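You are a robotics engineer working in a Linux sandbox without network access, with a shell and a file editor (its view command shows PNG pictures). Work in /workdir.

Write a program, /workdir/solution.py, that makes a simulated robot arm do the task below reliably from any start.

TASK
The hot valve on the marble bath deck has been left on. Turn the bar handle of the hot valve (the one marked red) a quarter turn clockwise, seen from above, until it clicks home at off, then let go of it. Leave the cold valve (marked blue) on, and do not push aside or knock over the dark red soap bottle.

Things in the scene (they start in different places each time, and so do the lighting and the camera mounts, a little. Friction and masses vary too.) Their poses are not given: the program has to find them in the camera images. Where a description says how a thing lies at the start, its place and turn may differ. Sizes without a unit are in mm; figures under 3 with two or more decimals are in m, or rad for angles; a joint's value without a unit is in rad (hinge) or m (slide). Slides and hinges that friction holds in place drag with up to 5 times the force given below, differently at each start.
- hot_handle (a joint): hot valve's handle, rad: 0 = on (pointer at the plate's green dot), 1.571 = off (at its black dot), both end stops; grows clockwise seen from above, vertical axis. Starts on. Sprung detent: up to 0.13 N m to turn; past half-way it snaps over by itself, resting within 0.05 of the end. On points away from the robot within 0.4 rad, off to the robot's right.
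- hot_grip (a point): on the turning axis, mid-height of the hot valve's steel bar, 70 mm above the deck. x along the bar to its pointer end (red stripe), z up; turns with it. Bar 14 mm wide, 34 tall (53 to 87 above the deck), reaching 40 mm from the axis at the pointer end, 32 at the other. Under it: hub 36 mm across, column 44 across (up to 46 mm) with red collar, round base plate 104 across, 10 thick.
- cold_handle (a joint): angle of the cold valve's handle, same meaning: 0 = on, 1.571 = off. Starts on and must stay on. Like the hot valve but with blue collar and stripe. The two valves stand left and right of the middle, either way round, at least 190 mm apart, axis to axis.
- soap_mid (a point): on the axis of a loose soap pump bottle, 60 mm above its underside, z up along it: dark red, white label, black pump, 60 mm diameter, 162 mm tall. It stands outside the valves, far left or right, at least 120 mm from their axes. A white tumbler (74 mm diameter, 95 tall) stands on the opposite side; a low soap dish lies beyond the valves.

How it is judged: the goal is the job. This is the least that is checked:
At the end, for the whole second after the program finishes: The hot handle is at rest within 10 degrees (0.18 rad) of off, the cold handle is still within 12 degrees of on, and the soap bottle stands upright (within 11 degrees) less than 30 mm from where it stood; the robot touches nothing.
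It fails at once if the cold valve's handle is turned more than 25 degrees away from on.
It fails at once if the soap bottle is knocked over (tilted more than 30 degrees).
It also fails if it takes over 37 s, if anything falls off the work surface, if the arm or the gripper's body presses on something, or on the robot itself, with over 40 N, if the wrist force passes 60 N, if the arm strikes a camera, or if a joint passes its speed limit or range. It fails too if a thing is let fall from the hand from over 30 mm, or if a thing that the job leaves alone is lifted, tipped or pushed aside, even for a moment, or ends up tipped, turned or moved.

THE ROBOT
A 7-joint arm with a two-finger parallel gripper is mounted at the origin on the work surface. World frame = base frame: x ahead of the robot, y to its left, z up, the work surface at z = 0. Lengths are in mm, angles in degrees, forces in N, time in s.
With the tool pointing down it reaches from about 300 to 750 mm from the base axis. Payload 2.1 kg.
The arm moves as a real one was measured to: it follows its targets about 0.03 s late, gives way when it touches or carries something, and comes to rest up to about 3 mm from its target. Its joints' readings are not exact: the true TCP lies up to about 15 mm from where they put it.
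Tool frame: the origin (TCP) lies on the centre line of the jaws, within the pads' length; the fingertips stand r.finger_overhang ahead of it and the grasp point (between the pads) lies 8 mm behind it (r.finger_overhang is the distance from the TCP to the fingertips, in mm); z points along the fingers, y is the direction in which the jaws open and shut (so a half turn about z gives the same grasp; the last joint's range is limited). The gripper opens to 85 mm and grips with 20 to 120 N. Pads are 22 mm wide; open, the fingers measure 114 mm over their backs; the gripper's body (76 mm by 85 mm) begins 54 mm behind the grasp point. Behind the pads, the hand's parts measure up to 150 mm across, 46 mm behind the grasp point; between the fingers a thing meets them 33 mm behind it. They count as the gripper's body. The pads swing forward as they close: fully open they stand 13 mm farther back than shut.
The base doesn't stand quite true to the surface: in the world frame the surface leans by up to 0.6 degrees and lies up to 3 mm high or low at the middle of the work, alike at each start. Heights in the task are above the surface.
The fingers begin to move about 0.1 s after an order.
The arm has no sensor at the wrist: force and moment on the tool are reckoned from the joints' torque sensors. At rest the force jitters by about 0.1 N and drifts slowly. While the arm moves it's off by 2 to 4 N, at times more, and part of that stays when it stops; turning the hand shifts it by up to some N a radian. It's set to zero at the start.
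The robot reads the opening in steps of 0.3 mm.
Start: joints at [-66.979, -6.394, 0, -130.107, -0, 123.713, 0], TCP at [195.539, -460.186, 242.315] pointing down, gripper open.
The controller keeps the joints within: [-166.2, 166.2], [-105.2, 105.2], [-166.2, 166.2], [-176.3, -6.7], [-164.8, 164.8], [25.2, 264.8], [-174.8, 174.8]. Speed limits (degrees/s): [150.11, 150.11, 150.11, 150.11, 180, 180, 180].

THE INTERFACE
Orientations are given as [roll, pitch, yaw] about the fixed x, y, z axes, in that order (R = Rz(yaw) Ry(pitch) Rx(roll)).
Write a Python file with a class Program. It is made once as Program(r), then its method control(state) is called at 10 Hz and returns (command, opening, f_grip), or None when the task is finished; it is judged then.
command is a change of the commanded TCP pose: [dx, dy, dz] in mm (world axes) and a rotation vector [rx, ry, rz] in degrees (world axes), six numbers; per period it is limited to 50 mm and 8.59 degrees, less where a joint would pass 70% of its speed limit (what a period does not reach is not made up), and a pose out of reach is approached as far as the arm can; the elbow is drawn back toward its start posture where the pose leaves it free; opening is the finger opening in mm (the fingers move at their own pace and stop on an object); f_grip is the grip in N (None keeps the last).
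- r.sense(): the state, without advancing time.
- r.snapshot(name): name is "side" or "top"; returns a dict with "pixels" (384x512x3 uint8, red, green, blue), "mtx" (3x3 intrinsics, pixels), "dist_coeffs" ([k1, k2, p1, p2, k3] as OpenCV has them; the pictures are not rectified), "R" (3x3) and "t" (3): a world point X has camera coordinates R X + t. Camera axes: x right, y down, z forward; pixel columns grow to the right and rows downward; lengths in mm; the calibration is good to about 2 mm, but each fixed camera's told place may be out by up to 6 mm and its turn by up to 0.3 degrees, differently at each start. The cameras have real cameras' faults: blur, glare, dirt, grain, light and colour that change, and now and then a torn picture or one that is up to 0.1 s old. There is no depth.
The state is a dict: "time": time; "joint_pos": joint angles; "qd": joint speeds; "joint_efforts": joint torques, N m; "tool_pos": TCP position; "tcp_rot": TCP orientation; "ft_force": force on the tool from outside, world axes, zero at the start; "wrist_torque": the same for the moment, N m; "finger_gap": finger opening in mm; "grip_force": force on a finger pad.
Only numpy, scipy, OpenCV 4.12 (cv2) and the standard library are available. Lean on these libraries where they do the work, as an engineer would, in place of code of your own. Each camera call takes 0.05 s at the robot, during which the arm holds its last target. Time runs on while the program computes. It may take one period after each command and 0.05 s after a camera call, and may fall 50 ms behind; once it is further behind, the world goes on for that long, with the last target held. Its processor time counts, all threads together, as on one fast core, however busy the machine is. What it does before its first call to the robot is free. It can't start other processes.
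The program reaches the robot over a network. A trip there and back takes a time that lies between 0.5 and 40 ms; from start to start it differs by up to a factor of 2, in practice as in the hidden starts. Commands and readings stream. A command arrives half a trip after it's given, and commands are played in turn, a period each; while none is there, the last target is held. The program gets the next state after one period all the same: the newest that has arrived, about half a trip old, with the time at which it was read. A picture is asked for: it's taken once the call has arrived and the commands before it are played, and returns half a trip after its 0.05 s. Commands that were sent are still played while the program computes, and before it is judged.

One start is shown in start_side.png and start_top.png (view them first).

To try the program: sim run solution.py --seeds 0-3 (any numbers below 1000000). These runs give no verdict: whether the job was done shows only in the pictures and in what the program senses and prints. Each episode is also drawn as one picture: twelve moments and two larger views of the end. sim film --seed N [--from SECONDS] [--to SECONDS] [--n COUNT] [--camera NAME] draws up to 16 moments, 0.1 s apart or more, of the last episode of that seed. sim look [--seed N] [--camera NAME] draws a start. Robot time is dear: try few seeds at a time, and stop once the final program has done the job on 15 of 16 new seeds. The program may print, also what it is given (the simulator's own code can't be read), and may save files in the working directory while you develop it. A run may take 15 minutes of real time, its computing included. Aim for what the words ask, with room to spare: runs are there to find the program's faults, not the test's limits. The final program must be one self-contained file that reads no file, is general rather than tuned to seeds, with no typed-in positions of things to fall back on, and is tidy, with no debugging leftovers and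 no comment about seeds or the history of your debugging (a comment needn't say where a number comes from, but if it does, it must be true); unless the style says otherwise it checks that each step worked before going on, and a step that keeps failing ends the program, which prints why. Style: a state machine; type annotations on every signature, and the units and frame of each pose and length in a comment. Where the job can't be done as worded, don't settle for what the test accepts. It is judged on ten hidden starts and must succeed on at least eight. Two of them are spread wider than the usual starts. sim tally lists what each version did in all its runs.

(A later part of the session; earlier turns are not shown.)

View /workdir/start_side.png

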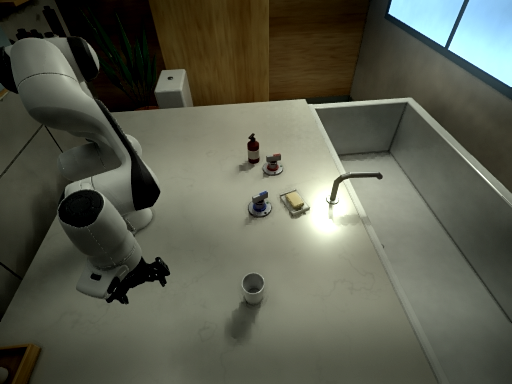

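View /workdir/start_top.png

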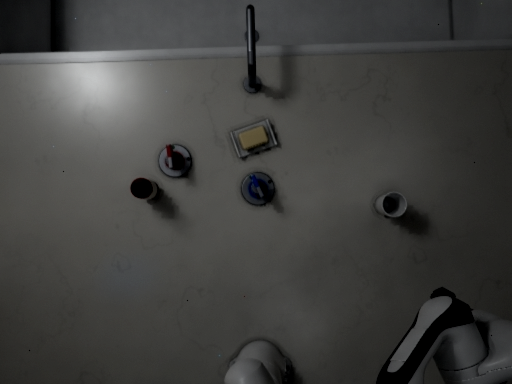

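```bash
cd /workdir; cat > vision.py <<'E'
from __future__ import annotations

from dataclasses import dataclass
from enum import Enum, auto
from typing import Any, Callable

import cv2
import numpy as np
from scipy.optimize import minimize
from scipy.spatial.transform import Rotation

Array = np.ndarray
State = dict[str, Any]

cv2.setNumThreads(1)

# ---------------------------------------------------------------- the valve
# Valve frame: origin on the deck at the turning axis, x to the pointer end, z up; mm.
PLATE_RADIUS, PLATE_TOP = 52.0, 10.0
BAR_BACK, BAR_FRONT, BAR_WIDTH, BAR_BOTTOM, BAR_TOP = -32.0, 40.0, 14.0, 53.0, 87.0
ON_YAW_LIMIT = 32.0  # deg, world: widest yaw searched for a bar that is on
SEARCH_X = (300.0, 800.0)  # mm, world: the part of the deck searched for valves
SEARCH_Y = (-420.0, 420.0)  # mm, world


def disc(radius: float, z: float) -> Array:
    """Outline (n x 3, mm, valve frame) of a level disc about the axis."""
    a = np.linspace(0.0, 2.0 * np.pi, 28, endpoint=False)
    return np.column_stack([radius * np.cos(a), radius * np.sin(a), np.full_like(a, z)])


def rectangle(x0: float, x1: float, width: float, z: float) -> Array:
    """Corners (4 x 3, mm, valve frame) of a level rectangle along the x axis."""
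    return np.array([[x, s * width / 2.0, z] for x in (x0, x1) for s in (-1, 1)])


# Convex parts (points in mm, valve frame), lowest first, so that each hides those before it.
VALVE_PARTS: dict[str, Array] = {
    "rim": np.vstack([disc(PLATE_RADIUS, 0.0), disc(PLATE_RADIUS, PLATE_TOP - 3.0)]),
    "plate": disc(PLATE_RADIUS - 3.0, PLATE_TOP),
    "collar": np.vstack([disc(30.0, PLATE_TOP), disc(30.0, 21.0)]),
    "column": np.vstack([disc(22.0, 21.0), disc(22.0, 44.0)]),
    "hub": np.vstack([disc(18.0, 46.0), disc(18.0, BAR_BOTTOM)]),
    "bar": np.vstack([rectangle(BAR_BACK, BAR_FRONT, BAR_WIDTH, z) for z in (BAR_BOTTOM, BAR_TOP)]),
    "bar_top": rectangle(BAR_BACK, BAR_FRONT, BAR_WIDTH, BAR_TOP),
    "stripe": rectangle(1.0, BAR_FRONT - 1.0, 11.0, BAR_TOP),
}
PART_NAMES = list(VALVE_PARTS)
PART_POINTS = np.vstack(list(VALVE_PARTS.values()))
PART_ENDS = np.cumsum([len(p) for p in VALVE_PARTS.values()])[:-1]


# ------------------------------------------------------------------- vision
@dataclass
class Sighting:
    """A valve as one camera sees it."""

    xy: Array  # mm, world: the turning axis
    yaw: float  # deg, world, anticlockwise from +x: where the pointer points
    fit: float  # share of the picture's local variance that the valve model explains
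    redness: float  # of the stripe and collar: positive for red, negative for blue
    yaw_contrast: float  # how much better this yaw fits than the other yaws tried


class View:
    """One camera's picture, relative to the deck's colour, with its calibration."""

    def __init__(self, shots: list[dict[str, Any]]) -> None:
        self.mtx = np.asarray(shots[0]["mtx"], float)
        self.rot = np.asarray(shots[0]["R"], float)
        self.shift = np.asarray(shots[0]["t"], float)  # mm, camera frame
        # The median over the shots drops torn pictures and some grain.
        rgb = np.median([s["pixels"] for s in shots], axis=0).astype(np.float32)
        rgb = cv2.undistort(rgb, self.mtx, np.asarray(shots[0]["dist_coeffs"], float))
        small = cv2.resize(rgb, None, fx=0.25, fy=0.25, interpolation=cv2.INTER_AREA)
        deck = cv2.medianBlur(small.astype(np.uint8), 21).astype(np.float32)
        deck = cv2.resize(cv2.GaussianBlur(deck, (0, 0), 2.0), rgb.shape[1::-1])
        rel = (rgb + 2.0) / (deck + 2.0)
        grey = rel.mean(axis=2)
        red = (rel[..., 0] - rel[..., 1]) / (grey + 0.3)
        blue = (rel[..., 2] - rel[..., 1]) / (grey + 0.3)
        self.channels = np.dstack([np.sqrt(np.minimum(grey, 1.5)), 0.7 * red, 0.7 * blue])

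    def project(self, points: Array) -> Array:
        """Pixels (... x 2) of points (... x 3, mm, world)."""
        q = (points @ self.rot.T + self.shift) @ self.mtx.T
        return q[..., :2] / q[..., 2:]

    def round_plates(self, count: int) -> list[Array]:
        """Centres (mm, world) of the best circles of a base plate's size on the deck."""
        cell = 3.0  # mm
        x, y = np.meshgrid(np.arange(*SEARCH_X, cell), np.arange(*SEARCH_Y, cell))
        uv = self.project(np.dstack([x, y, np.full_like(x, PLATE_TOP / 2.0)]))
        plan = cv2.remap(self.channels[..., 0], uv.astype(np.float32), None, cv2.INTER_LINEAR)
        plan = cv2.GaussianBlur(plan, (0, 0), 0.8)
        gx, gy = (cv2.Sobel(plan, cv2.CV_32F, *d, scale=1 / 8) for d in ((1, 0), (0, 1)))
        power = gx**2 + gy**2 + 0.012**2
        kx, ky = np.meshgrid(*[np.arange(-22, 23) * cell] * 2)
        ring = np.exp(-0.5 * ((np.hypot(kx, ky) - PLATE_RADIUS) / 2.5) ** 2)
        ring /= ring.sum()
        # Angles are doubled so that dark-to-light and light-to-dark edges count alike.
        twice = 2.0 * np.arctan2(ky, kx)
        score = cv2.filter2D((gx**2 - gy**2) / power, -1, ring * np.cos(twice))
        score += cv2.filter2D(2.0 * gx * gy / power, -1, ring * np.sin(twice))
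        centres = []
        for _ in range(count):
            _, best, _, (col, row) = cv2.minMaxLoc(score)
            if best < 0.12:
                break
            centres.append(np.array([x[row, col], y[row, col]]))
            cv2.circle(score, (col, row), int(PLATE_RADIUS / cell), 0.0, -1)
        return centres


class ValveFit:
    """Fits the valve model to a patch of a view; each part may take any one colour."""

    FINE = 4  # the model is drawn at this many cells per pixel

    def __init__(self, view: View, xy: Array) -> None:
        """xy: rough place of the turning axis, mm, world."""
        self.view, self.start = view, xy
        bounds = np.vstack([disc(PLATE_RADIUS + 14.0, 0.0), disc(BAR_FRONT + 14.0, BAR_TOP + 5.0)])
        uv = view.project(bounds + [*xy, 0.0])
        self.corner = np.floor(uv.min(axis=0))  # pixels
        self.size = tuple(int(n) for n in np.ceil(uv.max(axis=0)) - self.corner + 1)
        inside = np.zeros(self.size[::-1], np.uint8)
        cv2.fillConvexPoly(inside, cv2.convexHull(np.round(uv - self.corner).astype(np.int32)), 1)
        self.inside = inside.astype(bool)
        rows, cols = np.nonzero(inside)
        height, width = view.channels.shape[:2]
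        seen = view.channels[np.clip(rows + int(self.corner[1]), 0, height - 1),
                             np.clip(cols + int(self.corner[0]), 0, width - 1)].astype(float)
        self.seen = seen - seen.mean(axis=0)
        self.variance = float((self.seen**2).sum()) + 1e-3 * len(seen)
        self.backdrop = np.column_stack([np.ones(len(rows)), cols / self.size[0], rows / self.size[1]])

    def colours(self, pose: Array) -> tuple[float, Array]:
        """Unexplained share of the variance and the parts' colours at pose (x, y in mm, yaw in deg, world)."""
        c, s = np.cos(np.radians(pose[2])), np.sin(np.radians(pose[2]))
        world = PART_POINTS @ np.array([[c, s, 0.0], [-s, c, 0.0], [0.0, 0.0, 1.0]]) + [*pose[:2], 0.0]
        cells = (self.view.project(world) - self.corner + 0.5) * self.FINE - 0.5
        labels = np.zeros((self.size[1] * self.FINE, self.size[0] * self.FINE), np.uint8)
        for i, outline in enumerate(np.split(np.round(cells * 16).astype(np.int32), PART_ENDS)):
            cv2.fillConvexPoly(labels, cv2.convexHull(outline), 1 << i, shift=4)
        cover = np.dstack([cv2.resize(cv2.compare(labels, 1 << i, cv2.CMP_EQ), self.size, interpolation=cv2.INTER_AREA)
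                           for i in range(len(PART_NAMES))]).astype(np.float32) / 255.0
        basis = np.hstack([cv2.GaussianBlur(cover, (3, 3), 0.55)[self.inside], self.backdrop])
        colours = np.linalg.solve(basis.T @ basis + 0.05 * np.eye(basis.shape[1]), basis.T @ self.seen)
        return float(((self.seen - basis @ colours) ** 2).sum()) / self.variance, colours

    def misfit(self, pose: Array) -> float:
        """Unexplained share of the variance at pose (x, y in mm, yaw in deg, world)."""
        return self.colours(pose)[0]

    def solve(self, yaws: Array) -> Sighting:
        """The best pose near the rough place, starting from the best of the yaws (deg, world)."""
        pose = np.array([*self.start, 0.0])
        for _ in range(2):
            sweep = [self.misfit(np.array([*pose[:2], yaw])) for yaw in yaws]
            pose[2] = yaws[np.argmin(sweep)]
            simplex = pose + np.vstack([np.zeros(3), np.diag([3.0, 3.0, 5.0])])
            pose = minimize(self.misfit, pose, method="Nelder-Mead",
                            options={"initial_simplex": simplex, "maxfev": 35, "xatol": 0.4, "fatol": 1.0}).x
        misfit, colours = self.colours(pose)
        tint = dict(zip(PART_NAMES, colours[:, 1] - colours[:, 2]))
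        redness = (tint["stripe"] + tint["collar"] - tint["bar"] - tint["plate"]) / 2.0
        return Sighting(pose[:2], float(pose[2]), 1.0 - misfit, float(redness),
                        float(np.median(sweep) / misfit - 1.0))
E
cat > tv.py <<'E'
import pickle,numpy as np,cv2,time,sys
from vision import *
nom=pickle.load(open('data/s2.pkl','rb'))
from multiprocessing import Pool
def go(s):
    res={}
    for c in('top','side'):
        sh=dict(nom[c][0]);sh['pixels']=cv2.imread(f'looks/{c}_{s}.png')[...,::-1]
        t=time.process_time();v=View([sh])
        res[c]=[ValveFit(v,p).solve(np.arange(-30,31,6.)) for p in v.round_plates(4)]
        res[c+'t']=time.process_time()-t
    return res
if __name__=='__main__':
    S=range(100,200)
    R=dict(zip(S,Pool(4).map(go,S)));pickle.dump(R,open('R.pkl','wb'))
    for s,r in R.items():
        for c in('top','side'):
            print(s,c[0],'%.1f'%r[c+'t'],' | '.join('%3.0f %4.0f y%3.0f f%.2f r%5.2f c%.2f'%(*k.xy,k.yaw,k.fit,k.redness,k.yaw_contrast) for k in sorted(r[c],key=lambda k:-k.redness)))
E
OMP_NUM_THREADS=1 OPENBLAS_NUM_THREADS=1 python3 tv.py
```

```text
100 t 0.3 452  115 y-26 f0.78 r 0.38 c0.64 | 526 -364 y-35 f0.41 r 0.00 c0.01 | 748   47 y  6 f0.37 r-0.03 c0.01 | 544 -199 y 11 f0.75 r-0.42 c0.30
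100 s 0.2 446   77 y-28 f0.88 r 0.28 c0.41 | 733   21 y-15 f0.40 r 0.03 c0.02 | 456 -284 y  9 f0.59 r-0.00 c0.01 | 531 -234 y 11 f0.78 r-0.35 c0.15
101 t 0.3 500   -3 y 31 f0.80 r 0.23 c0.97 | 424 -359 y-28 f0.81 r 0.08 c0.10 | 757   -3 y -0 f0.41 r-0.03 c0.01 | 528  137 y 18 f0.80 r-0.39 c0.40
101 s 0.2 462   20 y 29 f0.63 r 0.65 c0.19 | 379 -263 y-38 f0.67 r 0.03 c0.46 | 709    7 y -9 f0.66 r 0.03 c0.03 | 494  159 y 11 f0.77 r-0.46 c0.13
102 t 0.3 473  165 y -5 f0.77 r 0.27 c0.39 | 467 -296 y 56 f0.80 r 0.06 c0.40 | 459  316 y 31 f0.70 r 0.01 c0.28 | 644   -6 y  6 f0.75 r-0.21 c0.40
102 s 0.2 505  142 y-11 f0.88 r 0.38 c0.18 | 505  143 y-13 f0.92 r 0.38 c0.28 | 473 -258 y -5 f0.69 r 0.07 c0.05 | 668  -37 y  2 f0.84 r-0.30 c0.23
103 t 0.3 472 -273 y-23 f0.81 r 0.42 c0.93 | 621 -361 y-26 f0.58 r 0.01 c0.19 | 699   48 y  8 f0.45 r-0.01 c0.03 | 541   94 y-14 f0.85 r-0.31 c0.47
103 s 0.2 458 -300 y-19 f0.81 r 0.45 c0.52 | 674   17 y  8 f0.57 r 0.03 c0.01 | 602 -355 y-24 f0.60 r-0.00 c0.04 | 530   48 y-18 f0.86 r-0.37 c0.15
104 t 0.3 533  128 y-29 f0.66 r 0.27 c0.19 | 700   44 y  7 f0.38 r-0.02 c0.01 | 562  344 y 55 f0.76 r-0.03 c0.17 | 580  -16 y 10 f0.69 r-0.37 c0.23
104 s 0.2 517   97 y-12 f0.87 r 0.43 c0.18 | 684   29 y-29 f0.58 r 0.03 c0.04 | 554 -339 y -9 f0.64 r-0.01 c0.03 | 567  -41 y 12 f0.73 r-0.44 c0.10
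105 t 0.3 502  220 y  8 f0.80 r 0.29 c0.60 | 438 -386 y-46 f0.81 r 0.13 c0.19 | 700    4 y-29 f0.49 r-0.01 c0.00 | 499 -137 y  3 f0.76 r-0.25 c0.30
105 s 0.2 509  215 y  5 f0.81 r 0.27 c0.05 | 448  355 y 28 f0.55 r 0.01 c0.01 | 706   35 y-15 f0.58 r-0.02 c0.01 | 513 -123 y  4 f0.87 r-0.14 c0.21
106 t 0.3 551  193 y-39 f0.38 r 0.04 c0.06 | 544  338 y 36 f0.44 r-0.00 c0.01 | 456  361 y-20 f0.63 r-0.02 c0.09 | 467  273 y -7 f0.48 r-0.03 c0.00
106 s 0.2 529  -35 y -6 f0.75 r 0.15 c0.18 | 449  311 y 48 f0.58 r-0.01 c0.12 | 677   19 y 32 f0.61 r-0.05 c0.05 | 539  212 y-24 f0.81 r-0.20 c0.23
107 t 0.3 533   73 y-24 f0.79 r 0.37 c1.00 | 559  376 y-63 f0.89 r 0.20 c0.89 | 727  -72 y 41 f0.57 r 0.01 c0.07 | 474 -132 y  2 f0.80 r-0.32 c0.48
107 s 0.2 530   37 y-28 f0.83 r 0.23 c0.35 | 725  -81 y-18 f0.61 r 0.12 c0.03 | 705 -146 y 24 f0.55 r-0.04 c0.06 | 457 -161 y  0 f0.79 r-0.28 c0.17
108 t 0.3 547   98 y -2 f0.77 r 0.39 c0.51 | 493  365 y -7 f0.76 r 0.07 c0.23 | 669   32 y 26 f0.49 r 0.01 c0.01 | 414 -209 y -7 f0.75 r-0.47 c0.29
108 s 0.2 560   87 y -3 f0.91 r 0.38 c0.41 | 655  -11 y-35 f0.54 r 0.10 c0.01 | 681   38 y-16 f0.58 r 0.06 c0.02 | 432 -208 y -4 f0.84 r-0.25 c0.24
109 t 0.3 575  -76 y-10 f0.72 r 0.31 c0.41 | 739  -13 y 49 f0.49 r 0.01 c0.05 | 490 -332 y-33 f0.61 r-0.00 c0.11 | 457  193 y -5 f0.77 r-0.33 c0.44
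109 s 0.2 582  -96 y-14 f0.88 r 0.61 c0.39 | 488 -318 y-53 f0.56 r-0.01 c0.08 | 733  -41 y -7 f0.68 r-0.01 c0.03 | 469  172 y -5 f0.84 r-0.38 c0.12
110 t 0.3 399 -229 y -1 f0.77 r 0.33 c0.28 | 493  399 y 27 f0.73 r 0.14 c0.11 | 698    4 y 19 f0.47 r-0.00 c0.01 | 611  238 y  8 f0.79 r-0.23 c0.37
110 s 0.2 408 -195 y -6 f0.90 r 0.70 c0.71 | 696   56 y-26 f0.60 r 0.05 c0.03 | 535 -266 y-48 f0.49 r-0.01 c0.09 | 611  270 y 12 f0.85 r-0.45 c0.06
111 t 0.3 411 -350 y-28 f0.49 r 0.06 c0.02 | 505 -378 y 32 f0.40 r 0.02 c0.03 | 726   15 y 56 f0.53 r 0.00 c0.05 | 594 -408 y 40 f0.36 r-0.00 c0.03
111 s 0.2 563   35 y  3 f0.89 r 0.59 c0.27 | 515 -329 y-45 f0.58 r 0.16 c0.17 | 715   47 y-27 f0.54 r 0.04 c0.02 | 471 -268 y -9 f0.62 r-0.50 c0.08
112 t 0.3 486  190 y-28 f0.71 r 0.00 c0.02 | 491 -156 y 12 f0.71 r-0.00 c0.01 | 567  303 y 30 f0.65 r-0.01 c0.07 | 558 -345 y -0 f0.59 r-0.03 c0.03
112 s 0.2 452  200 y-17 f0.78 r 0.35 c0.06 | 482 -351 y 11 f0.65 r 0.10 c0.12 | 692  103 y-23 f0.65 r-0.04 c0.02 | 462 -144 y-52 f0.89 r-0.06 c0.69
113 t 0.3 531  129 y  0 f0.89 r 0.35 c1.06 | 477 -378 y-21 f0.83 r 0.09 c0.09 | 762 -145 y-25 f0.50 r-0.03 c0.01 | 616  -61 y-29 f0.89 r-0.26 c1.15
113 s 0.2 528  115 y -6 f0.91 r 0.22 c0.44 | 756 -142 y-28 f0.54 r 0.11 c0.06 | 611  -71 y-31 f0.86 r-0.07 c0.39 | 750 -173 y-52 f0.56 r-0.23 c0.11
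114 t 0.0 
114 s 0.2 492 -225 y -8 f0.83 r 0.16 c0.22 | 733  214 y-10 f0.56 r 0.04 c0.03 | 723  149 y-33 f0.60 r-0.03 c0.04 | 672    6 y-10 f0.52 r-0.14 c0.04
115 t 0.3 409 -163 y -7 f0.75 r 0.53 c0.25 | 526  314 y 37 f0.68 r 0.04 c0.16 | 732   47 y  4 f0.59 r-0.02 c0.01 | 579   41 y -4 f0.77 r-0.36 c0.32
115 s 0.2 382 -166 y-14 f0.89 r 0.45 c0.30 | 442 -334 y-38 f0.82 r 0.14 c0.66 | 690   48 y -6 f0.75 r 0.02 c0.02 | 544   33 y -6 f0.87 r-0.25 c0.06
116 t 0.3 550 -372 y-93 f0.86 r 0.00 c0.90 | 703   58 y 31 f0.46 r 0.00 c0.01 | 455  286 y  0 f0.68 r-0.04 c0.06 | 595 -122 y 21 f0.82 r-0.17 c0.39
116 s 0.2 458  277 y 40 f0.87 r 0.34 c0.93 | 698    1 y-26 f0.57 r-0.05 c0.08 | 702  -23 y 30 f0.58 r-0.13 c0.07 | 579 -148 y 22 f0.82 r-0.38 c0.39
117 t 0.3 775 -205 y-51 f0.17 r 0.03 c0.03 | 505 -291 y 49 f0.37 r 0.01 c0.14 | 621 -144 y-17 f0.66 r-0.00 c0.01 | 677 -199 y-28 f0.49 r-0.02 c0.02
117 s 0.2 625   -4 y-12 f0.79 r 0.49 c0.13 | 540  391 y 46 f0.52 r 0.28 c0.18 | 739   15 y -4 f0.34 r 0.03 c0.01 | 495 -265 y-15 f0.80 r-0.51 c0.26
118 t 0.3 578 -278 y-18 f0.82 r 0.33 c0.60 | 640  254 y-51 f0.53 r 0.00 c0.06 | 764   59 y 14 f0.38 r-0.01 c0.00 | 534  214 y 16 f0.80 r-0.20 c0.23
118 s 0.2 554 -270 y-23 f0.73 r 0.46 c0.17 | 769   61 y-75 f0.62 r 0.01 c0.28 | 656  239 y 40 f0.70 r-0.00 c0.06 | 540  209 y 13 f0.80 r-0.27 c0.07
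119 t 0.3 484   84 y-14 f0.79 r 0.39 c0.48 | 566 -384 y-70 f0.89 r 0.02 c0.60 | 721  -66 y-53 f0.50 r-0.02 c0.07 | 531  -77 y -0 f0.80 r-0.31 c0.60
119 s 0.2 496   67 y-19 f0.89 r 0.37 c0.39 | 573 -318 y-59 f0.80 r 0.16 c0.89 | 714  -75 y-36 f0.64 r 0.01 c0.03 | 543  -88 y -5 f0.83 r-0.34 c0.12
120 t 0.3 530  183 y  8 f0.78 r 0.46 c0.49 | 429 -379 y 61 f0.85 r 0.05 c0.66 | 710  -38 y-12 f0.50 r-0.03 c0.01 | 429  -21 y 10 f0.78 r-0.10 c0.26
120 s 0.2 539  193 y  8 f0.85 r 0.55 c0.18 | 434 -313 y-45 f0.80 r 0.08 c0.99 | 717  -12 y-24 f0.60 r 0.01 c0.04 | 437  -14 y  9 f0.83 r-0.45 c0.27
121 t 0.0 
121 s 0.2 477  125 y-25 f0.89 r 0.45 c0.24 | 312  423 y 17 f0.67 r 0.01 c0.01 | 712  -21 y-31 f0.70 r-0.01 c0.17 | 410 -166 y-16 f0.85 r-0.40 c0.17
122 t 0.3 520   70 y 22 f0.36 r 0.17 c0.01 | 535  288 y 35 f0.68 r 0.04 c0.02 | 587  319 y-24 f0.57 r-0.08 c0.02 | 746  -12 y -5 f0.56 r-0.14 c0.01
122 s 0.2 524   75 y-41 f0.85 r 0.44 c0.41 | 441 -289 y-36 f0.77 r 0.12 c0.19 | 718   -2 y-25 f0.53 r 0.04 c0.02 | 636 -138 y-28 f0.62 r-0.28 c0.10
123 t 0.3 561 -169 y -6 f0.83 r 0.47 c0.56 | 691   12 y -8 f0.42 r 0.08 c0.05 | 447 -303 y 18 f0.62 r 0.03 c0.02 | 641  145 y  8 f0.71 r-0.26 c0.24
123 s 0.2 558 -171 y -6 f0.89 r 0.16 c0.43 | 701    2 y-21 f0.54 r 0.04 c0.01 | 671  -56 y-22 f0.63 r-0.02 c0.16 | 646  142 y  7 f0.94 r-0.21 c0.32
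124 t 0.3 601 -130 y 28 f0.79 r 0.26 c0.75 | 483  337 y -8 f0.78 r-0.01 c0.22 | 736 -106 y 32 f0.45 r-0.01 c0.01 | 670   76 y 18 f0.77 r-0.21 c0.32
124 s 0.2 579 -127 y 21 f0.90 r 0.48 c0.73 | 467 -254 y -3 f0.70 r 0.12 c0.03 | 705  -86 y-24 f0.57 r 0.03 c0.03 | 648   66 y 13 f0.89 r-0.37 c0.20
125 t 0.3 562  225 y -6 f0.74 r 0.25 c0.30 | 594  -60 y 22 f0.58 r 0.01 c0.04 | 729   43 y-10 f0.40 r-0.02 c0.00 | 587 -421 y-71 f0.80 r-0.13 c0.43
125 s 0.2 564  239 y -9 f0.67 r 0.30 c0.10 | 733   68 y 28 f0.56 r-0.01 c0.01 | 711   14 y 32 f0.67 r-0.05 c0.11 | 569  -35 y 32 f0.76 r-0.39 c0.47
126 t 0.3 569  250 y 11 f0.82 r 0.30 c0.47 | 476  382 y 37 f0.76 r 0.10 c0.28 | 709   21 y -6 f0.52 r-0.01 c0.01 | 555 -197 y-10 f0.79 r-0.23 c0.25
126 s 0.2 561  235 y  2 f0.88 r 0.35 c0.17 | 692   10 y-16 f0.67 r 0.00 c0.03 | 467 -331 y 25 f0.65 r 0.00 c0.14 | 535 -202 y-16 f0.79 r-0.23 c0.17
127 t 0.3 806  -62 y 36 f0.45 r 0.01 c0.01 | 727  -67 y-10 f0.40 r 0.01 c0.01 | 844    7 y-16 f0.53 r-0.04 c0.04 | 781 -100 y-17 f0.48 r-0.11 c0.01
127 s 0.2 516  159 y  5 f0.87 r 0.42 c0.13 | 478 -268 y 47 f0.64 r 0.05 c0.12 | 697  -75 y -5 f0.68 r-0.00 c0.03 | 419 -143 y  6 f0.86 r-0.40 c0.27
128 t 0.3 421 -146 y-19 f0.75 r 0.36 c0.26 | 514 -380 y 43 f0.87 r 0.03 c0.78 | 777   18 y  6 f0.40 r-0.05 c0.02 | 658  213 y -6 f0.78 r-0.39 c0.53
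128 s 0.2 401 -141 y-25 f0.88 r 0.49 c0.52 | 727   -1 y -4 f0.55 r-0.01 c0.02 | 730  -39 y 25 f0.45 r-0.08 c0.01 | 654  193 y-18 f0.85 r-0.36 c0.10
129 t 0.3 331 -164 y 29 f0.29 r-0.00 c0.01 | 658  105 y 53 f0.44 r-0.01 c0.04 | 682  -35 y 44 f0.51 r-0.13 c0.19 | 675  -28 y -9 f0.50 r-0.17 c0.02
129 s 0.2 522 -184 y  1 f0.89 r 0.10 c0.30 | 670   12 y-29 f0.54 r 0.07 c0.04 | 525 -241 y 25 f0.39 r-0.01 c0.01 | 457   70 y-46 f0.79 r-0.22 c0.32
130 t 0.3 464 -130 y -7 f0.73 r 0.31 c0.48 | 394 -273 y 46 f0.87 r 0.23 c0.90 | 658   43 y -8 f0.41 r 0.01 c0.01 | 426  230 y -7 f0.56 r-0.20 c0.11
130 s 0.2 483 -167 y -1 f0.73 r 0.17 c0.14 | 671   19 y-19 f0.45 r 0.02 c0.02 | 665  -53 y -9 f0.60 r 0.00 c0.04 | 444  188 y  7 f0.59 r-0.06 c0.05
131 t 0.3 459  170 y  0 f0.83 r 0.43 c0.60 | 572  396 y-26 f0.65 r-0.01 c0.23 | 737  -59 y-13 f0.45 r-0.04 c0.01 | 510  -41 y 20 f0.85 r-0.21 c0.46
131 s 0.2 432  163 y -6 f0.82 r 0.65 c0.22 | 704  -84 y-12 f0.60 r-0.00 c0.03 | 703  -86 y-19 f0.58 r-0.01 c0.03 | 484  -46 y 21 f0.88 r-0.50 c0.40
132 t 0.3 637  -54 y 18 f0.78 r 0.34 c0.50 | 555 -374 y-67 f0.88 r 0.07 c0.73 | 720   89 y 14 f0.51 r-0.02 c0.01 | 394   95 y -3 f0.73 r-0.16 c0.26
132 s 0.2 678  -44 y 22 f0.68 r 0.33 c0.20 | 497  341 y-21 f0.58 r 0.14 c0.01 | 762  106 y-30 f0.48 r-0.04 c0.01 | 440  111 y -1 f0.84 r-0.08 c0.28
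133 t 0.2 486  371 y 17 f0.29 r 0.02 c0.03 | 417  384 y 19 f0.33 r-0.04 c0.02
133 s 0.2 488  203 y 19 f0.70 r 0.38 c0.12 | 420  -95 y 25 f0.76 r 0.10 c0.15 | 696  -76 y 32 f0.56 r-0.06 c0.05 | 709 -131 y 16 f0.63 r-0.13 c0.04
134 t 0.3 566 -192 y-11 f0.74 r 0.33 c0.29 | 421 -238 y-24 f0.57 r-0.01 c0.08 | 712  -22 y  1 f0.32 r-0.02 c0.00 | 589  177 y 10 f0.71 r-0.40 c0.30
134 s 0.2 582 -207 y-13 f0.89 r 0.66 c0.76 | 722  -35 y-30 f0.55 r 0.06 c0.03 | 441 -260 y-20 f0.48 r-0.00 c0.03 | 603  156 y 12 f0.85 r-0.43 c0.29
135 t 0.3 464  116 y 31 f0.79 r 0.32 c0.83 | 514  304 y-51 f0.59 r 0.00 c0.06 | 711  -68 y-11 f0.32 r-0.02 c0.00 | 493  -73 y -4 f0.80 r-0.29 c0.32
135 s 0.2 466   84 y 36 f0.74 r 0.34 c0.31 | 706  -72 y-30 f0.48 r 0.03 c0.03 | 702 -123 y 26 f0.49 r-0.05 c0.04 | 494 -102 y -3 f0.71 r-0.24 c0.10
136 t 0.3 492  176 y -3 f0.79 r 0.34 c0.42 | 544 -313 y-23 f0.74 r 0.01 c0.32 | 734   16 y-28 f0.45 r-0.01 c0.03 | 551 -122 y -9 f0.80 r-0.33 c0.48
136 s 0.2 484  173 y-16 f0.87 r 0.38 c0.10 | 717   19 y-60 f0.50 r 0.02 c0.06 | 527 -255 y  5 f0.39 r-0.00 c0.02 | 537 -117 y-15 f0.85 r-0.36 c0.24
137 t 0.3 687   12 y-27 f0.75 r 0.20 c0.60 | 538  350 y 38 f0.82 r 0.13 c0.27 | 755  152 y-74 f0.59 r 0.04 c0.12 | 522 -167 y  8 f0.82 r-0.30 c0.26
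137 s 0.2 684   23 y-29 f0.82 r 0.34 c0.18 | 762  176 y-20 f0.80 r 0.04 c0.06 | 493 -358 y-26 f0.63 r 0.04 c0.12 | 508 -147 y  4 f0.90 r-0.28 c0.39
138 t 0.3 466  102 y -3 f0.80 r 0.36 c0.35 | 732   73 y-28 f0.40 r-0.00 c0.01 | 444  272 y 46 f0.55 r-0.00 c0.09 | 491 -105 y -3 f0.78 r-0.31 c0.25
138 s 0.2 490   82 y-14 f0.80 r 0.27 c0.10 | 467 -266 y-60 f0.81 r 0.08 c0.69 | 487  252 y 41 f0.60 r-0.00 c0.08 | 502 -118 y -6 f0.83 r-0.18 c0.11
139 t 0.3 549  112 y-23 f0.87 r 0.35 c0.64 | 675  -28 y 73 f0.56 r 0.04 c0.12 | 505 -368 y -2 f0.83 r-0.00 c0.03 | 450  -53 y-28 f0.85 r-0.33 c0.37
139 s 0.2 554   97 y-29 f0.90 r 0.38 c0.23 | 688  -28 y-20 f0.66 r 0.00 c0.14 | 530 -369 y -5 f0.64 r-0.00 c0.05 | 461  -65 y-33 f0.90 r-0.34 c0.41
140 t 0.3 650  291 y  8 f0.83 r 0.30 c0.51 | 446 -354 y-27 f0.84 r 0.15 c0.15 | 582 -166 y-36 f0.79 r-0.09 c0.45 | 711  -18 y -4 f0.63 r-0.10 c0.07
140 s 0.2 664  237 y  7 f0.89 r 0.32 c0.10 | 722  -62 y -7 f0.63 r-0.03 c0.11 | 429 -413 y 18 f0.48 r-0.04 c0.13 | 589 -191 y-43 f0.88 r-0.19 c0.34
141 t 0.3 613 -184 y-15 f0.74 r 0.35 c0.37 | 703   92 y-21 f0.40 r 0.01 c0.01 | 542  291 y-81 f0.55 r-0.00 c0.03 | 418  214 y 15 f0.71 r-0.26 c0.16
141 s 0.2 623 -175 y-17 f0.78 r 0.38 c0.20 | 720   95 y-29 f0.61 r 0.00 c0.04 | 712   44 y 15 f0.64 r-0.00 c0.05 | 450  220 y 17 f0.74 r-0.10 c0.06
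142 t 0.3 661  -16 y 26 f0.70 r 0.13 c0.08 | 532 -355 y-47 f0.52 r 0.01 c0.07 | 548  295 y-65 f0.66 r-0.01 c0.10 | 528   18 y -8 f0.75 r-0.07 c0.05
142 s 0.2 635  -55 y 21 f0.75 r 0.40 c0.28 | 502 -329 y 89 f0.69 r 0.03 c0.38 | 537  250 y-58 f0.73 r 0.02 c0.15 | 510  -14 y-13 f0.71 r-0.12 c0.09
143 t 0.3 471  333 y-44 f0.82 r 0.08 c0.61 | 755  -25 y -8 f0.49 r-0.03 c0.01 | 555  158 y-36 f0.50 r-0.13 c0.05 | 553  -29 y-18 f0.69 r-0.41 c0.39
143 s 0.2 533  157 y -6 f0.84 r 0.39 c0.15 | 721    8 y-25 f0.58 r 0.03 c0.02 | 512 -268 y -6 f0.71 r-0.00 c0.08 | 533    3 y-21 f0.70 r-0.32 c0.08
144 t 0.3 714   69 y-17 f0.36 r 0.06 c0.11 | 437  317 y 32 f0.56 r 0.03 c0.01 | 511  350 y 12 f0.50 r-0.06 c0.02 | 665   73 y 13 f0.48 r-0.09 c0.01
144 s 0.2 589 -249 y-17 f0.86 r 0.55 c0.53 | 664   75 y-12 f0.48 r 0.02 c0.01 | 433  292 y-47 f0.42 r-0.06 c0.15 | 474   40 y 27 f0.89 r-0.37 c0.55
145 t 0.3 391  131 y-15 f0.73 r 0.55 c0.39 | 680   32 y-16 f0.34 r-0.05 c0.01 | 515  330 y 20 f0.56 r-0.05 c0.05 | 651 -143 y 33 f0.60 r-0.29 c0.25
145 s 0.2 412  115 y-22 f0.88 r 0.24 c0.26 | 674   39 y-20 f0.46 r 0.04 c0.01 | 553 -317 y-19 f0.78 r 0.02 c0.20 | 669 -142 y 34 f0.72 r-0.34 c0.34
146 t 0.3 660  128 y-39 f0.76 r 0.24 c0.70 | 395 -335 y 29 f0.69 r 0.00 c0.06 | 744  -50 y 28 f0.35 r-0.01 c0.03 | 516  -81 y 10 f0.78 r-0.29 c0.29
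146 s 0.2 646  120 y-40 f0.82 r 0.32 c0.38 | 303  422 y 14 f0.64 r-0.00 c0.01 | 405 -344 y 29 f0.64 r-0.16 c0.14 | 516  -88 y 15 f0.81 r-0.29 c0.19
147 t 0.3 481 -242 y-18 f0.78 r 0.24 c0.33 | 341 -307 y  8 f0.52 r 0.03 c0.03 | 674  -55 y  6 f0.40 r-0.00 c0.01 | 626  226 y -7 f0.80 r-0.33 c0.42
147 s 0.2 497 -221 y-19 f0.88 r 0.50 c0.48 | 693  -53 y-19 f0.76 r 0.02 c0.05 | 380 -306 y-14 f0.64 r 0.00 c0.06 | 662  235 y -6 f0.84 r-0.18 c0.20
148 t 0.3 537  -90 y -2 f0.24 r 0.08 c0.03 | 522 -242 y-28 f0.40 r 0.03 c0.01 | 726 -302 y 36 f0.57 r 0.02 c0.09 | 702 -189 y 39 f0.61 r 0.00 c0.06
148 s 0.2 388 -168 y-16 f0.86 r 0.63 c0.43 | 453 -308 y-12 f0.61 r 0.07 c0.02 | 684   16 y-21 f0.72 r 0.00 c0.02 | 497  208 y 12 f0.82 r-0.40 c0.14
149 t 0.3 711   15 y -1 f0.44 r 0.13 c0.01 | 402 -196 y-30 f0.46 r 0.02 c0.00 | 319 -218 y-37 f0.17 r-0.00 c0.03 | 517  125 y -3 f0.56 r-0.01 c0.01
149 s 0.2 490  105 y-12 f0.89 r 0.42 c0.16 | 510 -350 y 33 f0.74 r 0.07 c0.13 | 702   21 y-18 f0.70 r 0.03 c0.02 | 418 -237 y 32 f0.88 r-0.27 c0.57
150 t 0.3 547   81 y -2 f0.82 r 0.08 c0.52 | 525  383 y-31 f0.76 r-0.02 c0.12 | 710   69 y 12 f0.52 r-0.03 c0.03 | 447 -168 y-30 f0.82 r-0.20 c0.61
150 s 0.2 546   58 y -6 f0.88 r 0.46 c0.23 | 528 -344 y 34 f0.72 r 0.05 c0.24 | 698   48 y-29 f0.51 r 0.01 c0.02 | 444 -170 y-36 f0.80 r-0.45 c0.55
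151 t 0.3 417  -58 y 26 f0.73 r 0.15 c0.29 | 473 -369 y 38 f0.73 r 0.08 c0.30 | 694  -54 y 15 f0.39 r-0.00 c0.01 | 472  239 y 29 f0.58 r-0.10 c0.24
151 s 0.2 431  -47 y 27 f0.78 r 0.14 c0.32 | 711  -47 y-30 f0.48 r 0.02 c0.02 | 709  -98 y 30 f0.58 r-0.05 c0.04 | 498  254 y 31 f0.76 r-0.15 c0.22
152 t 0.3 543  -44 y-13 f0.79 r 0.35 c0.89 | 515  384 y 33 f0.64 r 0.01 c0.31 | 709  -59 y-11 f0.62 r-0.02 c0.01 | 487   86 y-28 f0.78 r-0.27 c0.72
152 s 0.2 536  -56 y-26 f0.78 r 0.47 c0.25 | 690  -73 y-33 f0.58 r 0.01 c0.02 | 488  355 y 29 f0.63 r-0.02 c0.02 | 487   71 y-41 f0.85 r-0.37 c0.37
153 t 0.3 549   90 y-15 f0.67 r 0.46 c0.36 | 584 -343 y 52 f0.66 r-0.00 c0.14 | 469  395 y-30 f0.55 r-0.01 c0.14 | 577 -118 y -3 f0.64 r-0.13 c0.13
153 s 0.2 534   65 y-12 f0.83 r 0.34 c0.24 | 706   34 y-64 f0.49 r 0.03 c0.09 | 581 -313 y 86 f0.78 r-0.05 c0.81 | 571 -137 y-10 f0.86 r-0.32 c0.35
154 t 0.3 558  257 y-29 f0.77 r 0.41 c0.82 | 457  381 y-31 f0.67 r 0.01 c0.07 | 723   62 y  6 f0.41 r-0.03 c0.01 | 583 -195 y  8 f0.82 r-0.26 c0.29
154 s 0.2 546  248 y-32 f0.84 r 0.37 c0.29 | 516 -381 y 25 f0.78 r 0.04 c0.13 | 707   55 y-13 f0.73 r 0.01 c0.03 | 583 -204 y  7 f0.88 r-0.33 c0.54
155 t 0.3 699  -56 y 69 f0.55 r 0.06 c0.10 | 439 -312 y-23 f0.48 r-0.00 c0.03 | 389  152 y -9 f0.48 r-0.01 c0.01 | 385  -91 y -2 f0.64 r-0.16 c0.07
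155 s 0.2 450  127 y-25 f0.85 r 0.46 c0.25 | 730  -78 y-22 f0.62 r 0.07 c0.15 | 452  456 y  4 f0.43 r-0.07 c0.06 | 429 -108 y -3 f0.83 r-0.37 c0.18
156 t 0.3 459 -203 y-21 f0.76 r 0.26 c0.49 | 679  -85 y 35 f0.36 r 0.02 c0.01 | 424  340 y 39 f0.82 r 0.00 c0.33 | 499  159 y 27 f0.73 r-0.18 c0.37
156 s 0.2 471 -184 y-26 f0.90 r 0.54 c0.86 | 535 -354 y 43 f0.63 r 0.08 c0.15 | 692  -90 y-15 f0.73 r 0.01 c0.04 | 523  173 y 22 f0.89 r-0.41 c0.38
157 t 0.3 721  -94 y 79 f0.45 r 0.21 c0.08 | 551 -315 y 20 f0.51 r 0.03 c0.03 | 527   22 y-18 f0.61 r 0.02 c0.00 | 431  129 y 25 f0.67 r-0.03 c0.04
157 s 0.2 529  -23 y -6 f0.68 r 0.38 c0.14 | 563 -314 y 13 f0.66 r-0.02 c0.02 | 718 -122 y-22 f0.56 r-0.05 c0.04 | 433   77 y  8 f0.67 r-0.24 c0.09
158 t 0.3 440  -80 y-24 f0.62 r 0.07 c0.06 | 424 -354 y-31 f0.73 r 0.01 c0.17 | 748   58 y  5 f0.51 r-0.03 c0.01 | 653  230 y 45 f0.81 r-0.09 c0.38
158 s 0.2 437  -69 y  6 f0.77 r 0.14 c0.19 | 740   45 y-27 f0.52 r 0.04 c0.04 | 418 -322 y  2 f0.76 r-0.01 c0.04 | 651  189 y 52 f0.84 r-0.18 c0.60
159 t 0.3 671 -203 y-18 f0.69 r 0.28 c0.29 | 493 -373 y-78 f0.76 r 0.09 c0.28 | 675   -7 y 31 f0.59 r 0.01 c0.01 | 430   97 y 20 f0.77 r-0.39 c0.39
159 s 0.2 693 -201 y-24 f0.86 r 0.49 c0.39 | 705    4 y-12 f0.61 r 0.05 c0.01 | 416  341 y-15 f0.78 r-0.00 c0.04 | 468  112 y 11 f0.86 r-0.44 c0.12
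160 t 0.3 516 -199 y-16 f0.78 r 0.40 c0.36 | 418 -284 y -4 f0.52 r-0.00 c0.02 | 721  -40 y 22 f0.38 r-0.01 c0.00 | 641  200 y-12 f0.73 r-0.48 c0.34
160 s 0.2 509 -223 y-19 f0.78 r 0.51 c0.23 | 691  -60 y-30 f0.61 r 0.03 c0.04 | 481 -322 y 35 f0.41 r-0.01 c0.04 | 614  152 y-21 f0.82 r-0.38 c0.08
161 t 0.3 594 -224 y -6 f0.82 r 0.45 c0.48 | 463 -354 y-10 f0.60 r 0.03 c0.01 | 668   50 y  1 f0.45 r 0.02 c0.02 | 522  136 y-16 f0.83 r-0.25 c0.31
161 s 0.2 623 -244 y -4 f0.87 r 0.43 c0.35 | 495 -328 y 37 f0.67 r 0.04 c0.18 | 690   21 y-27 f0.71 r 0.02 c0.04 | 544  104 y-26 f0.87 r-0.26 c0.20
162 t 0.3 410 -158 y 29 f0.77 r 0.38 c0.20 | 503  280 y-90 f0.56 r-0.01 c0.08 | 725  -53 y-18 f0.33 r-0.05 c0.01 | 553   77 y -8 f0.75 r-0.40 c0.25
162 s 0.2 410 -155 y 22 f0.82 r 0.24 c0.29 | 720  -49 y-25 f0.48 r 0.00 c0.02 | 519  301 y 45 f0.73 r-0.01 c0.21 | 558   74 y-12 f0.83 r-0.16 c0.14
163 t 0.3 631  177 y 13 f0.70 r 0.28 c0.28 | 492 -369 y 22 f0.79 r 0.13 c0.17 | 723  -15 y-23 f0.33 r-0.00 c0.01 | 483 -109 y-35 f0.71 r-0.27 c0.51
163 s 0.2 623  177 y 10 f0.79 r 0.22 c0.11 | 457 -296 y-41 f0.83 r 0.07 c0.51 | 706   17 y-21 f0.34 r 0.04 c0.02 | 461  -93 y-40 f0.79 r-0.28 c0.33
164 t 0.3 453   61 y-47 f0.70 r 0.24 c0.50 | 555 -387 y 39 f0.66 r 0.01 c0.18 | 722   -1 y 62 f0.40 r-0.05 c0.12 | 473  -99 y-16 f0.74 r-0.17 c0.23
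164 s 0.2 428   63 y-48 f0.85 r 0.45 c0.55 | 684   10 y -4 f0.53 r 0.00 c0.01 | 534 -322 y 37 f0.73 r 0.00 c0.09 | 450  -95 y-23 f0.74 r-0.33 c0.13
165 t 0.3 507   49 y -6 f0.77 r 0.27 c0.40 | 537 -334 y 17 f0.84 r 0.17 c0.24 | 746  -13 y 69 f0.60 r-0.03 c0.67 | 625 -232 y-10 f0.79 r-0.41 c0.37
165 s 0.2 485    7 y-10 f0.83 r 0.17 c0.08 | 698  -46 y-20 f0.70 r-0.00 c0.08 | 694  -66 y 20 f0.64 r-0.03 c0.05 | 608 -255 y-12 f0.67 r-0.31 c0.07
166 t 0.3 759   28 y  0 f0.61 r 0.10 c0.10 | 814  193 y-34 f0.67 r 0.05 c0.12 | 782  -69 y-41 f0.36 r-0.00 c0.03 | 832   86 y-17 f0.74 r-0.09 c0.14
166 s 0.2 476  -50 y  8 f0.78 r 0.48 c0.11 | 685   26 y -8 f0.70 r 0.02 c0.02 | 572 -297 y  6 f0.71 r-0.01 c0.04 | 458  103 y-31 f0.91 r-0.35 c0.43
167 t 0.3 522  213 y-24 f0.75 r 0.31 c0.70 | 480  362 y -4 f0.80 r 0.16 c0.07 | 721   -4 y 29 f0.43 r-0.00 c0.01 | 507  -95 y 14 f0.74 r-0.18 c0.29
167 s 0.2 555  239 y-33 f0.62 r 0.46 c0.12 | 736   27 y-33 f0.61 r 0.03 c0.09 | 459 -269 y-34 f0.55 r 0.01 c0.05 | 524  -70 y 12 f0.81 r-0.35 c0.26
168 t 0.3 584  133 y 11 f0.84 r 0.31 c1.12 | 475  399 y-79 f0.87 r 0.13 c0.88 | 712   52 y-21 f0.49 r 0.01 c0.02 | 401 -105 y -2 f0.80 r-0.22 c0.43
168 s 0.2 611  106 y  5 f0.84 r 0.30 c0.20 | 471 -314 y-22 f0.65 r-0.00 c0.04 | 717  -11 y 19 f0.59 r-0.02 c0.04 | 423 -116 y -8 f0.87 r-0.30 c0.24
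169 t 0.2 345 -361 y-17 f0.44 r 0.06 c0.02 | 443 -402 y-16 f0.36 r 0.04 c0.02 | 327 -336 y-10 f0.41 r 0.02 c0.02
169 s 0.2 579  223 y  9 f0.83 r 0.28 c0.41 | 724  -77 y-28 f0.53 r 0.04 c0.08 | 493 -365 y 18 f0.30 r 0.02 c0.01 | 426 -244 y  9 f0.86 r-0.58 c0.39
170 t 0.3 671  -59 y -9 f0.48 r 0.34 c0.05 | 507  119 y 23 f0.62 r 0.06 c0.01 | 422 -362 y 57 f0.64 r 0.00 c0.12 | 547  -63 y -2 f0.50 r-0.02 c0.02
170 s 0.2 567  -58 y 22 f0.83 r 0.43 c0.32 | 434 -302 y-39 f0.59 r 0.18 c0.09 | 692  -43 y -6 f0.73 r 0.04 c0.01 | 553  121 y-16 f0.88 r-0.42 c0.10
171 t 0.2 433  167 y  2 f0.68 r 0.31 c0.32 | 527  -10 y 15 f0.67 r 0.03 c0.22 | 554  335 y 20 f0.53 r-0.02 c0.04 | 739   90 y 16 f0.40 r-0.04 c0.01
171 s 0.2 423  136 y  2 f0.81 r 0.31 c0.19 | 438 -324 y-32 f0.79 r 0.15 c0.22 | 723   63 y-23 f0.43 r 0.00 c0.01 | 512  -40 y 16 f0.73 r-0.19 c0.11
172 t 0.3 402 -167 y-24 f0.80 r 0.34 c0.29 | 450  254 y 39 f0.69 r 0.00 c0.02 | 589  314 y 17 f0.69 r-0.01 c0.10 | 422 -357 y 30 f0.76 r-0.01 c0.30
172 s 0.2 399 -135 y-26 f0.79 r 0.49 c0.27 | 410 -267 y-35 f0.68 r 0.13 c0.22 | 702  -58 y-39 f0.73 r 0.02 c0.04 | 459  277 y -6 f0.89 r-0.29 c0.26
173 t 0.3 512  -61 y 16 f0.77 r 0.31 c0.40 | 437 -366 y-40 f0.73 r 0.08 c0.23 | 688    7 y 35 f0.36 r 0.02 c0.01 | 559  212 y-22 f0.80 r-0.35 c0.53
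173 s 0.2 507  -71 y 18 f0.84 r 0.71 c0.55 | 684    4 y-13 f0.62 r 0.07 c0.02 | 423 -305 y 42 f0.73 r 0.05 c0.06 | 548  199 y-23 f0.85 r-0.39 c0.24
174 t 0.3 565 -184 y-16 f0.76 r 0.50 c0.41 | 475 -360 y 41 f0.79 r 0.14 c0.12 | 726  -53 y -7 f0.44 r-0.02 c0.01 | 466  275 y 10 f0.80 r-0.25 c0.25
174 s 0.2 580 -161 y-18 f0.76 r 0.35 c0.18 | 592  195 y 22 f0.38 r 0.02 c0.01 | 795  -70 y-19 f0.54 r-0.05 c0.04 | 509  299 y 12 f0.87 r-0.32 c0.09
175 t 0.3 504 -214 y-49 f0.76 r 0.32 c0.64 | 598 -344 y-24 f0.79 r 0.17 c0.14 | 788  -88 y 70 f0.62 r-0.01 c0.12 | 581  127 y-38 f0.76 r-0.23 c0.45
175 s 0.2 465 -203 y-46 f0.85 r 0.22 c0.60 | 740  -53 y-15 f0.52 r 0.03 c0.03 | 389  429 y 58 f0.75 r-0.00 c0.16 | 544  141 y-44 f0.92 r-0.26 c0.81
176 t 0.3 606  234 y 47 f0.74 r 0.39 c0.64 | 717    7 y 26 f0.31 r 0.00 c0.00 | 525  396 y-12 f0.79 r-0.02 c0.18 | 572 -194 y-37 f0.72 r-0.19 c0.47
176 s 0.2 584  196 y 48 f0.86 r 0.42 c1.06 | 699   -9 y-24 f0.60 r 0.06 c0.02 | 444 -263 y 14 f0.61 r-0.05 c0.03 | 564 -210 y-38 f0.90 r-0.67 c0.85
177 t 0.3 650 -195 y  2 f0.76 r 0.55 c0.43 | 420 -372 y 13 f0.79 r-0.01 c0.15 | 715  -24 y -0 f0.38 r-0.02 c0.01 | 416   75 y 17 f0.73 r-0.16 c0.27
177 s 0.2 647 -199 y -1 f0.77 r 0.50 c0.19 | 728  -17 y-56 f0.50 r-0.01 c0.14 | 708  -70 y 31 f0.56 r-0.07 c0.08 | 415   66 y 20 f0.76 r-0.20 c0.13
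178 t 0.2 695 -396 y 12 f0.50 r 0.07 c0.01 | 684 -343 y -4 f0.43 r 0.01 c0.04 | 596 -358 y 34 f0.48 r-0.03 c0.08
178 s 0.2 580  -79 y 29 f0.84 r 0.24 c0.58 | 703  -12 y-31 f0.64 r 0.03 c0.02 | 608 -322 y-26 f0.71 r-0.08 c0.07 | 538   81 y-15 f0.87 r-0.46 c0.21
179 t 0.3 537  120 y-41 f0.85 r 0.31 c0.97 | 599  343 y-30 f0.81 r 0.01 c0.55 | 740   18 y-19 f0.41 r-0.01 c0.01 | 566 -112 y 27 f0.86 r-0.25 c0.78
179 s 0.2 554   91 y-50 f0.92 r 0.40 c0.89 | 459 -257 y-19 f0.74 r 0.14 c0.07 | 747   -9 y-24 f0.72 r 0.00 c0.05 | 583 -136 y 18 f0.91 r-0.32 c0.41
180 t 0.3 432  -80 y-15 f0.82 r 0.14 c0.43 | 568 -350 y-32 f0.60 r 0.02 c0.25 | 674  -60 y-17 f0.48 r-0.02 c0.02 | 426   80 y -1 f0.88 r-0.29 c0.52
180 s 0.2 463  -93 y-14 f0.72 r 0.42 c0.14 | 699  -76 y-29 f0.50 r 0.03 c0.04 | 577 -333 y -6 f0.62 r 0.01 c0.07 | 468   62 y -6 f0.88 r-0.50 c0.20
181 t 0.3 582  220 y  7 f0.71 r 0.36 c0.23 | 542  384 y-17 f0.63 r-0.01 c0.15 | 721  -63 y-15 f0.28 r-0.04 c0.00 | 498  -86 y-19 f0.74 r-0.42 c0.23
181 s 0.2 561  214 y  9 f0.87 r 0.63 c0.14 | 532 -267 y -6 f0.86 r 0.22 c0.28 | 694  -67 y-32 f0.55 r 0.01 c0.05 | 481  -91 y-18 f0.82 r-0.37 c0.14
182 t 0.3 632 -119 y -8 f0.74 r 0.15 c0.48 | 555 -339 y 33 f0.76 r 0.05 c0.15 | 531  341 y-11 f0.80 r 0.01 c0.14 | 567  178 y-11 f0.81 r-0.44 c0.53
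182 s 0.2 662 -120 y-13 f0.77 r 0.35 c0.27 | 722   39 y-13 f0.73 r 0.14 c0.08 | 554 -284 y 26 f0.62 r-0.03 c0.14 | 616  184 y-18 f0.82 r-0.48 c0.16
183 t 0.3 536 -113 y-15 f0.79 r 0.33 c0.33 | 684   88 y-20 f0.33 r-0.01 c0.01 | 483  335 y-108 f0.54 r-0.01 c0.10 | 630  236 y -2 f0.80 r-0.32 c0.27
183 s 0.2 534 -143 y -9 f0.81 r 0.22 c0.20 | 610   54 y 18 f0.52 r-0.05 c0.10 | 675  -12 y-29 f0.55 r-0.05 c0.05 | 624  189 y  1 f0.73 r-0.15 c0.07
184 t 0.3 564   64 y-10 f0.76 r 0.18 c0.12 | 417 -337 y-36 f0.67 r-0.01 c0.08 | 734   60 y  4 f0.41 r-0.04 c0.01 | 647  -68 y -4 f0.72 r-0.04 c0.19
184 s 0.2 571   64 y-27 f0.87 r 0.58 c0.32 | 403 -287 y-38 f0.58 r 0.05 c0.13 | 735   59 y-53 f0.60 r 0.04 c0.07 | 643  -79 y-13 f0.81 r-0.40 c0.16
185 t 0.3 543  157 y -8 f0.84 r 0.42 c0.67 | 517  376 y-20 f0.80 r-0.01 c0.15 | 703   53 y-26 f0.45 r-0.01 c0.01 | 424 -216 y-18 f0.81 r-0.32 c0.46
185 s 0.2 543  136 y-15 f0.85 r 0.50 c0.14 | 467 -284 y-47 f0.72 r 0.17 c0.36 | 694   36 y-54 f0.66 r 0.03 c0.12 | 415 -211 y-22 f0.67 r-0.29 c0.15
186 t 0.3 627  104 y 17 f0.79 r 0.35 c0.41 | 568  407 y-21 f0.82 r-0.00 c0.16 | 769   43 y-18 f0.38 r-0.01 c0.00 | 486   20 y -9 f0.79 r-0.28 c0.30
186 s 0.2 624  103 y 14 f0.87 r 0.70 c0.21 | 494 -328 y-50 f0.65 r 0.16 c0.22 | 763   55 y-17 f0.66 r 0.05 c0.02 | 487   21 y -7 f0.85 r-0.50 c0.16
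187 t 0.2 429  125 y-17 f0.66 r 0.38 c0.16 | 492 -382 y-24 f0.64 r-0.00 c0.27 | 720   26 y  1 f0.49 r-0.03 c0.07 | 653 -126 y-23 f0.72 r-0.26 c0.44
187 s 0.2 432  134 y-26 f0.87 r 0.59 c0.33 | 724   13 y-27 f0.55 r 0.02 c0.01 | 525 -357 y 33 f0.68 r-0.01 c0.08 | 643 -120 y-25 f0.83 r-0.36 c0.17
188 t 0.1 345 -172 y-17 f0.41 r 0.06 c0.01 | 299 -112 y-50 f0.38 r-0.02 c0.02
188 s 0.2 642 -222 y -0 f0.83 r 0.55 c0.29 | 692  -73 y-34 f0.57 r 0.03 c0.03 | 566 -358 y  5 f0.64 r-0.01 c0.04 | 562  195 y-24 f0.74 r-0.29 c0.02
189 t 0.3 614    1 y-15 f0.75 r 0.48 c0.50 | 451 -409 y -1 f0.67 r-0.00 c0.06 | 743  107 y 35 f0.37 r-0.01 c0.01 | 497 -208 y-12 f0.81 r-0.42 c0.44
189 s 0.2 581  -31 y-20 f0.89 r 0.39 c0.34 | 695   59 y-38 f0.67 r 0.01 c0.03 | 533  385 y 25 f0.51 r-0.09 c0.08 | 464 -222 y-12 f0.88 r-0.39 c0.34
190 t 0.3 529 -285 y 69 f0.36 r 0.04 c0.14 | 581  -82 y-28 f0.65 r 0.02 c0.03 | 441 -356 y 30 f0.32 r 0.02 c0.01 | 583 -294 y 33 f0.22 r 0.00 c0.01
190 s 0.2 570  143 y -4 f0.69 r 0.12 c0.10 | 596  -84 y-40 f0.86 r 0.00 c0.53 | 709   -3 y -9 f0.69 r-0.08 c0.07 | 709   -6 y-24 f0.62 r-0.09 c0.07
191 t 0.3 514 -241 y-21 f0.62 r 0.04 c0.01 | 645 -337 y 71 f0.57 r 0.03 c0.08 | 638   37 y-28 f0.71 r-0.00 c0.01 | 546  -95 y 36 f0.40 r-0.01 c0.02
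191 s 0.2 517 -218 y-24 f0.74 r 0.54 c0.40 | 543  -94 y -2 f0.75 r 0.08 c0.09 | 528  337 y 51 f0.45 r 0.03 c0.21 | 657   53 y-14 f0.85 r-0.29 c0.20
192 t 0.2 515  142 y-19 f0.83 r 0.44 c0.63 | 402 -363 y-26 f0.74 r 0.04 c0.03 | 684   53 y-74 f0.54 r 0.03 c0.09 | 665 -110 y-16 f0.78 r-0.18 c0.30
192 s 0.2 540  159 y-20 f0.89 r 0.49 c0.15 | 709   92 y-36 f0.61 r 0.02 c0.06 | 459 -274 y -6 f0.67 r-0.03 c0.06 | 695  -88 y-17 f0.86 r-0.42 c0.16
193 t 0.2 421  -94 y  4 f0.84 r 0.21 c0.35 | 523 -344 y-33 f0.61 r 0.02 c0.07 | 679   18 y  6 f0.44 r-0.01 c0.01 | 444  210 y 13 f0.84 r-0.24 c0.47
193 s 0.2 429  -94 y  1 f0.87 r 0.38 c0.16 | 672   18 y-18 f0.60 r 0.02 c0.01 | 536 -301 y-29 f0.58 r-0.00 c0.05 | 446  198 y 11 f0.87 r-0.31 c0.10
194 t 0.2 475  274 y 28 f0.77 r 0.29 c0.54 | 542 -372 y-29 f0.85 r 0.12 c0.18 | 749   55 y  9 f0.37 r-0.03 c0.01 | 576 -122 y-17 f0.80 r-0.32 c0.41
194 s 0.2 486  307 y 34 f0.79 r 0.35 c0.29 | 528 -274 y-49 f0.86 r 0.12 c1.06 | 742   96 y-23 f0.49 r 0.04 c0.02 | 571  -91 y-24 f0.88 r-0.39 c0.26
195 t 0.3 718   48 y-29 f0.44 r 0.01 c0.02 | 568  305 y -6 f0.50 r 0.01 c0.04 | 418  -27 y 36 f0.61 r-0.27 c0.17 | 405 -247 y -2 f0.67 r-0.44 c0.25
195 s 0.2 424   -4 y-13 f0.67 r 0.19 c0.12 | 718   54 y-30 f0.57 r 0.04 c0.03 | 705   -1 y 19 f0.60 r-0.02 c0.04 | 408 -246 y -6 f0.75 r-0.07 c0.13
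196 t 0.3 550 -242 y -8 f0.79 r 0.56 c0.51 | 465 -354 y-30 f0.76 r 0.00 c0.41 | 718  -15 y 18 f0.34 r-0.01 c0.01 | 581   80 y -8 f0.79 r-0.32 c0.30
196 s 0.2 565 -279 y-13 f0.74 r 0.32 c0.21 | 469 -351 y  1 f0.56 r 0.03 c0.04 | 742  -87 y-12 f0.50 r-0.02 c0.09 | 617   26 y-13 f0.78 r-0.27 c0.11
197 t 0.3 695  187 y -7 f0.81 r 0.34 c0.50 | 473 -369 y-83 f0.84 r 0.05 c0.53 | 494  343 y 38 f0.78 r-0.01 c0.35 | 582 -237 y -3 f0.63 r-0.09 c0.04
197 s 0.2 711  189 y-22 f0.83 r 0.32 c0.10 | 464 -268 y  8 f0.58 r 0.10 c0.07 | 750   33 y-15 f0.51 r 0.01 c0.01 | 579 -210 y-65 f0.85 r-0.25 c0.72
198 t 0.3 524  224 y-13 f0.76 r 0.33 c0.41 | 714   55 y-14 f0.42 r-0.01 c0.01 | 572 -367 y 19 f0.80 r-0.04 c0.30 | 631  -86 y-18 f0.78 r-0.41 c0.44
198 s 0.2 524  185 y -4 f0.78 r 0.43 c0.07 | 701   31 y-14 f0.52 r 0.04 c0.02 | 555 -325 y 14 f0.61 r-0.02 c0.18 | 618 -116 y-14 f0.77 r-0.46 c0.12
199 t 0.2 515  255 y -8 f0.83 r 0.52 c0.49 | 602 -380 y-57 f0.81 r 0.08 c0.36 | 763   65 y  3 f0.43 r-0.03 c0.00 | 584 -234 y 34 f0.51 r-0.06 c0.06
199 s 0.2 510  287 y-10 f0.91 r 0.47 c0.14 | 618 -270 y-67 f0.65 r 0.16 c0.29 | 754  123 y-32 f0.62 r 0.05 c0.02 | 594 -192 y-51 f0.69 r-0.43 c0.20
```

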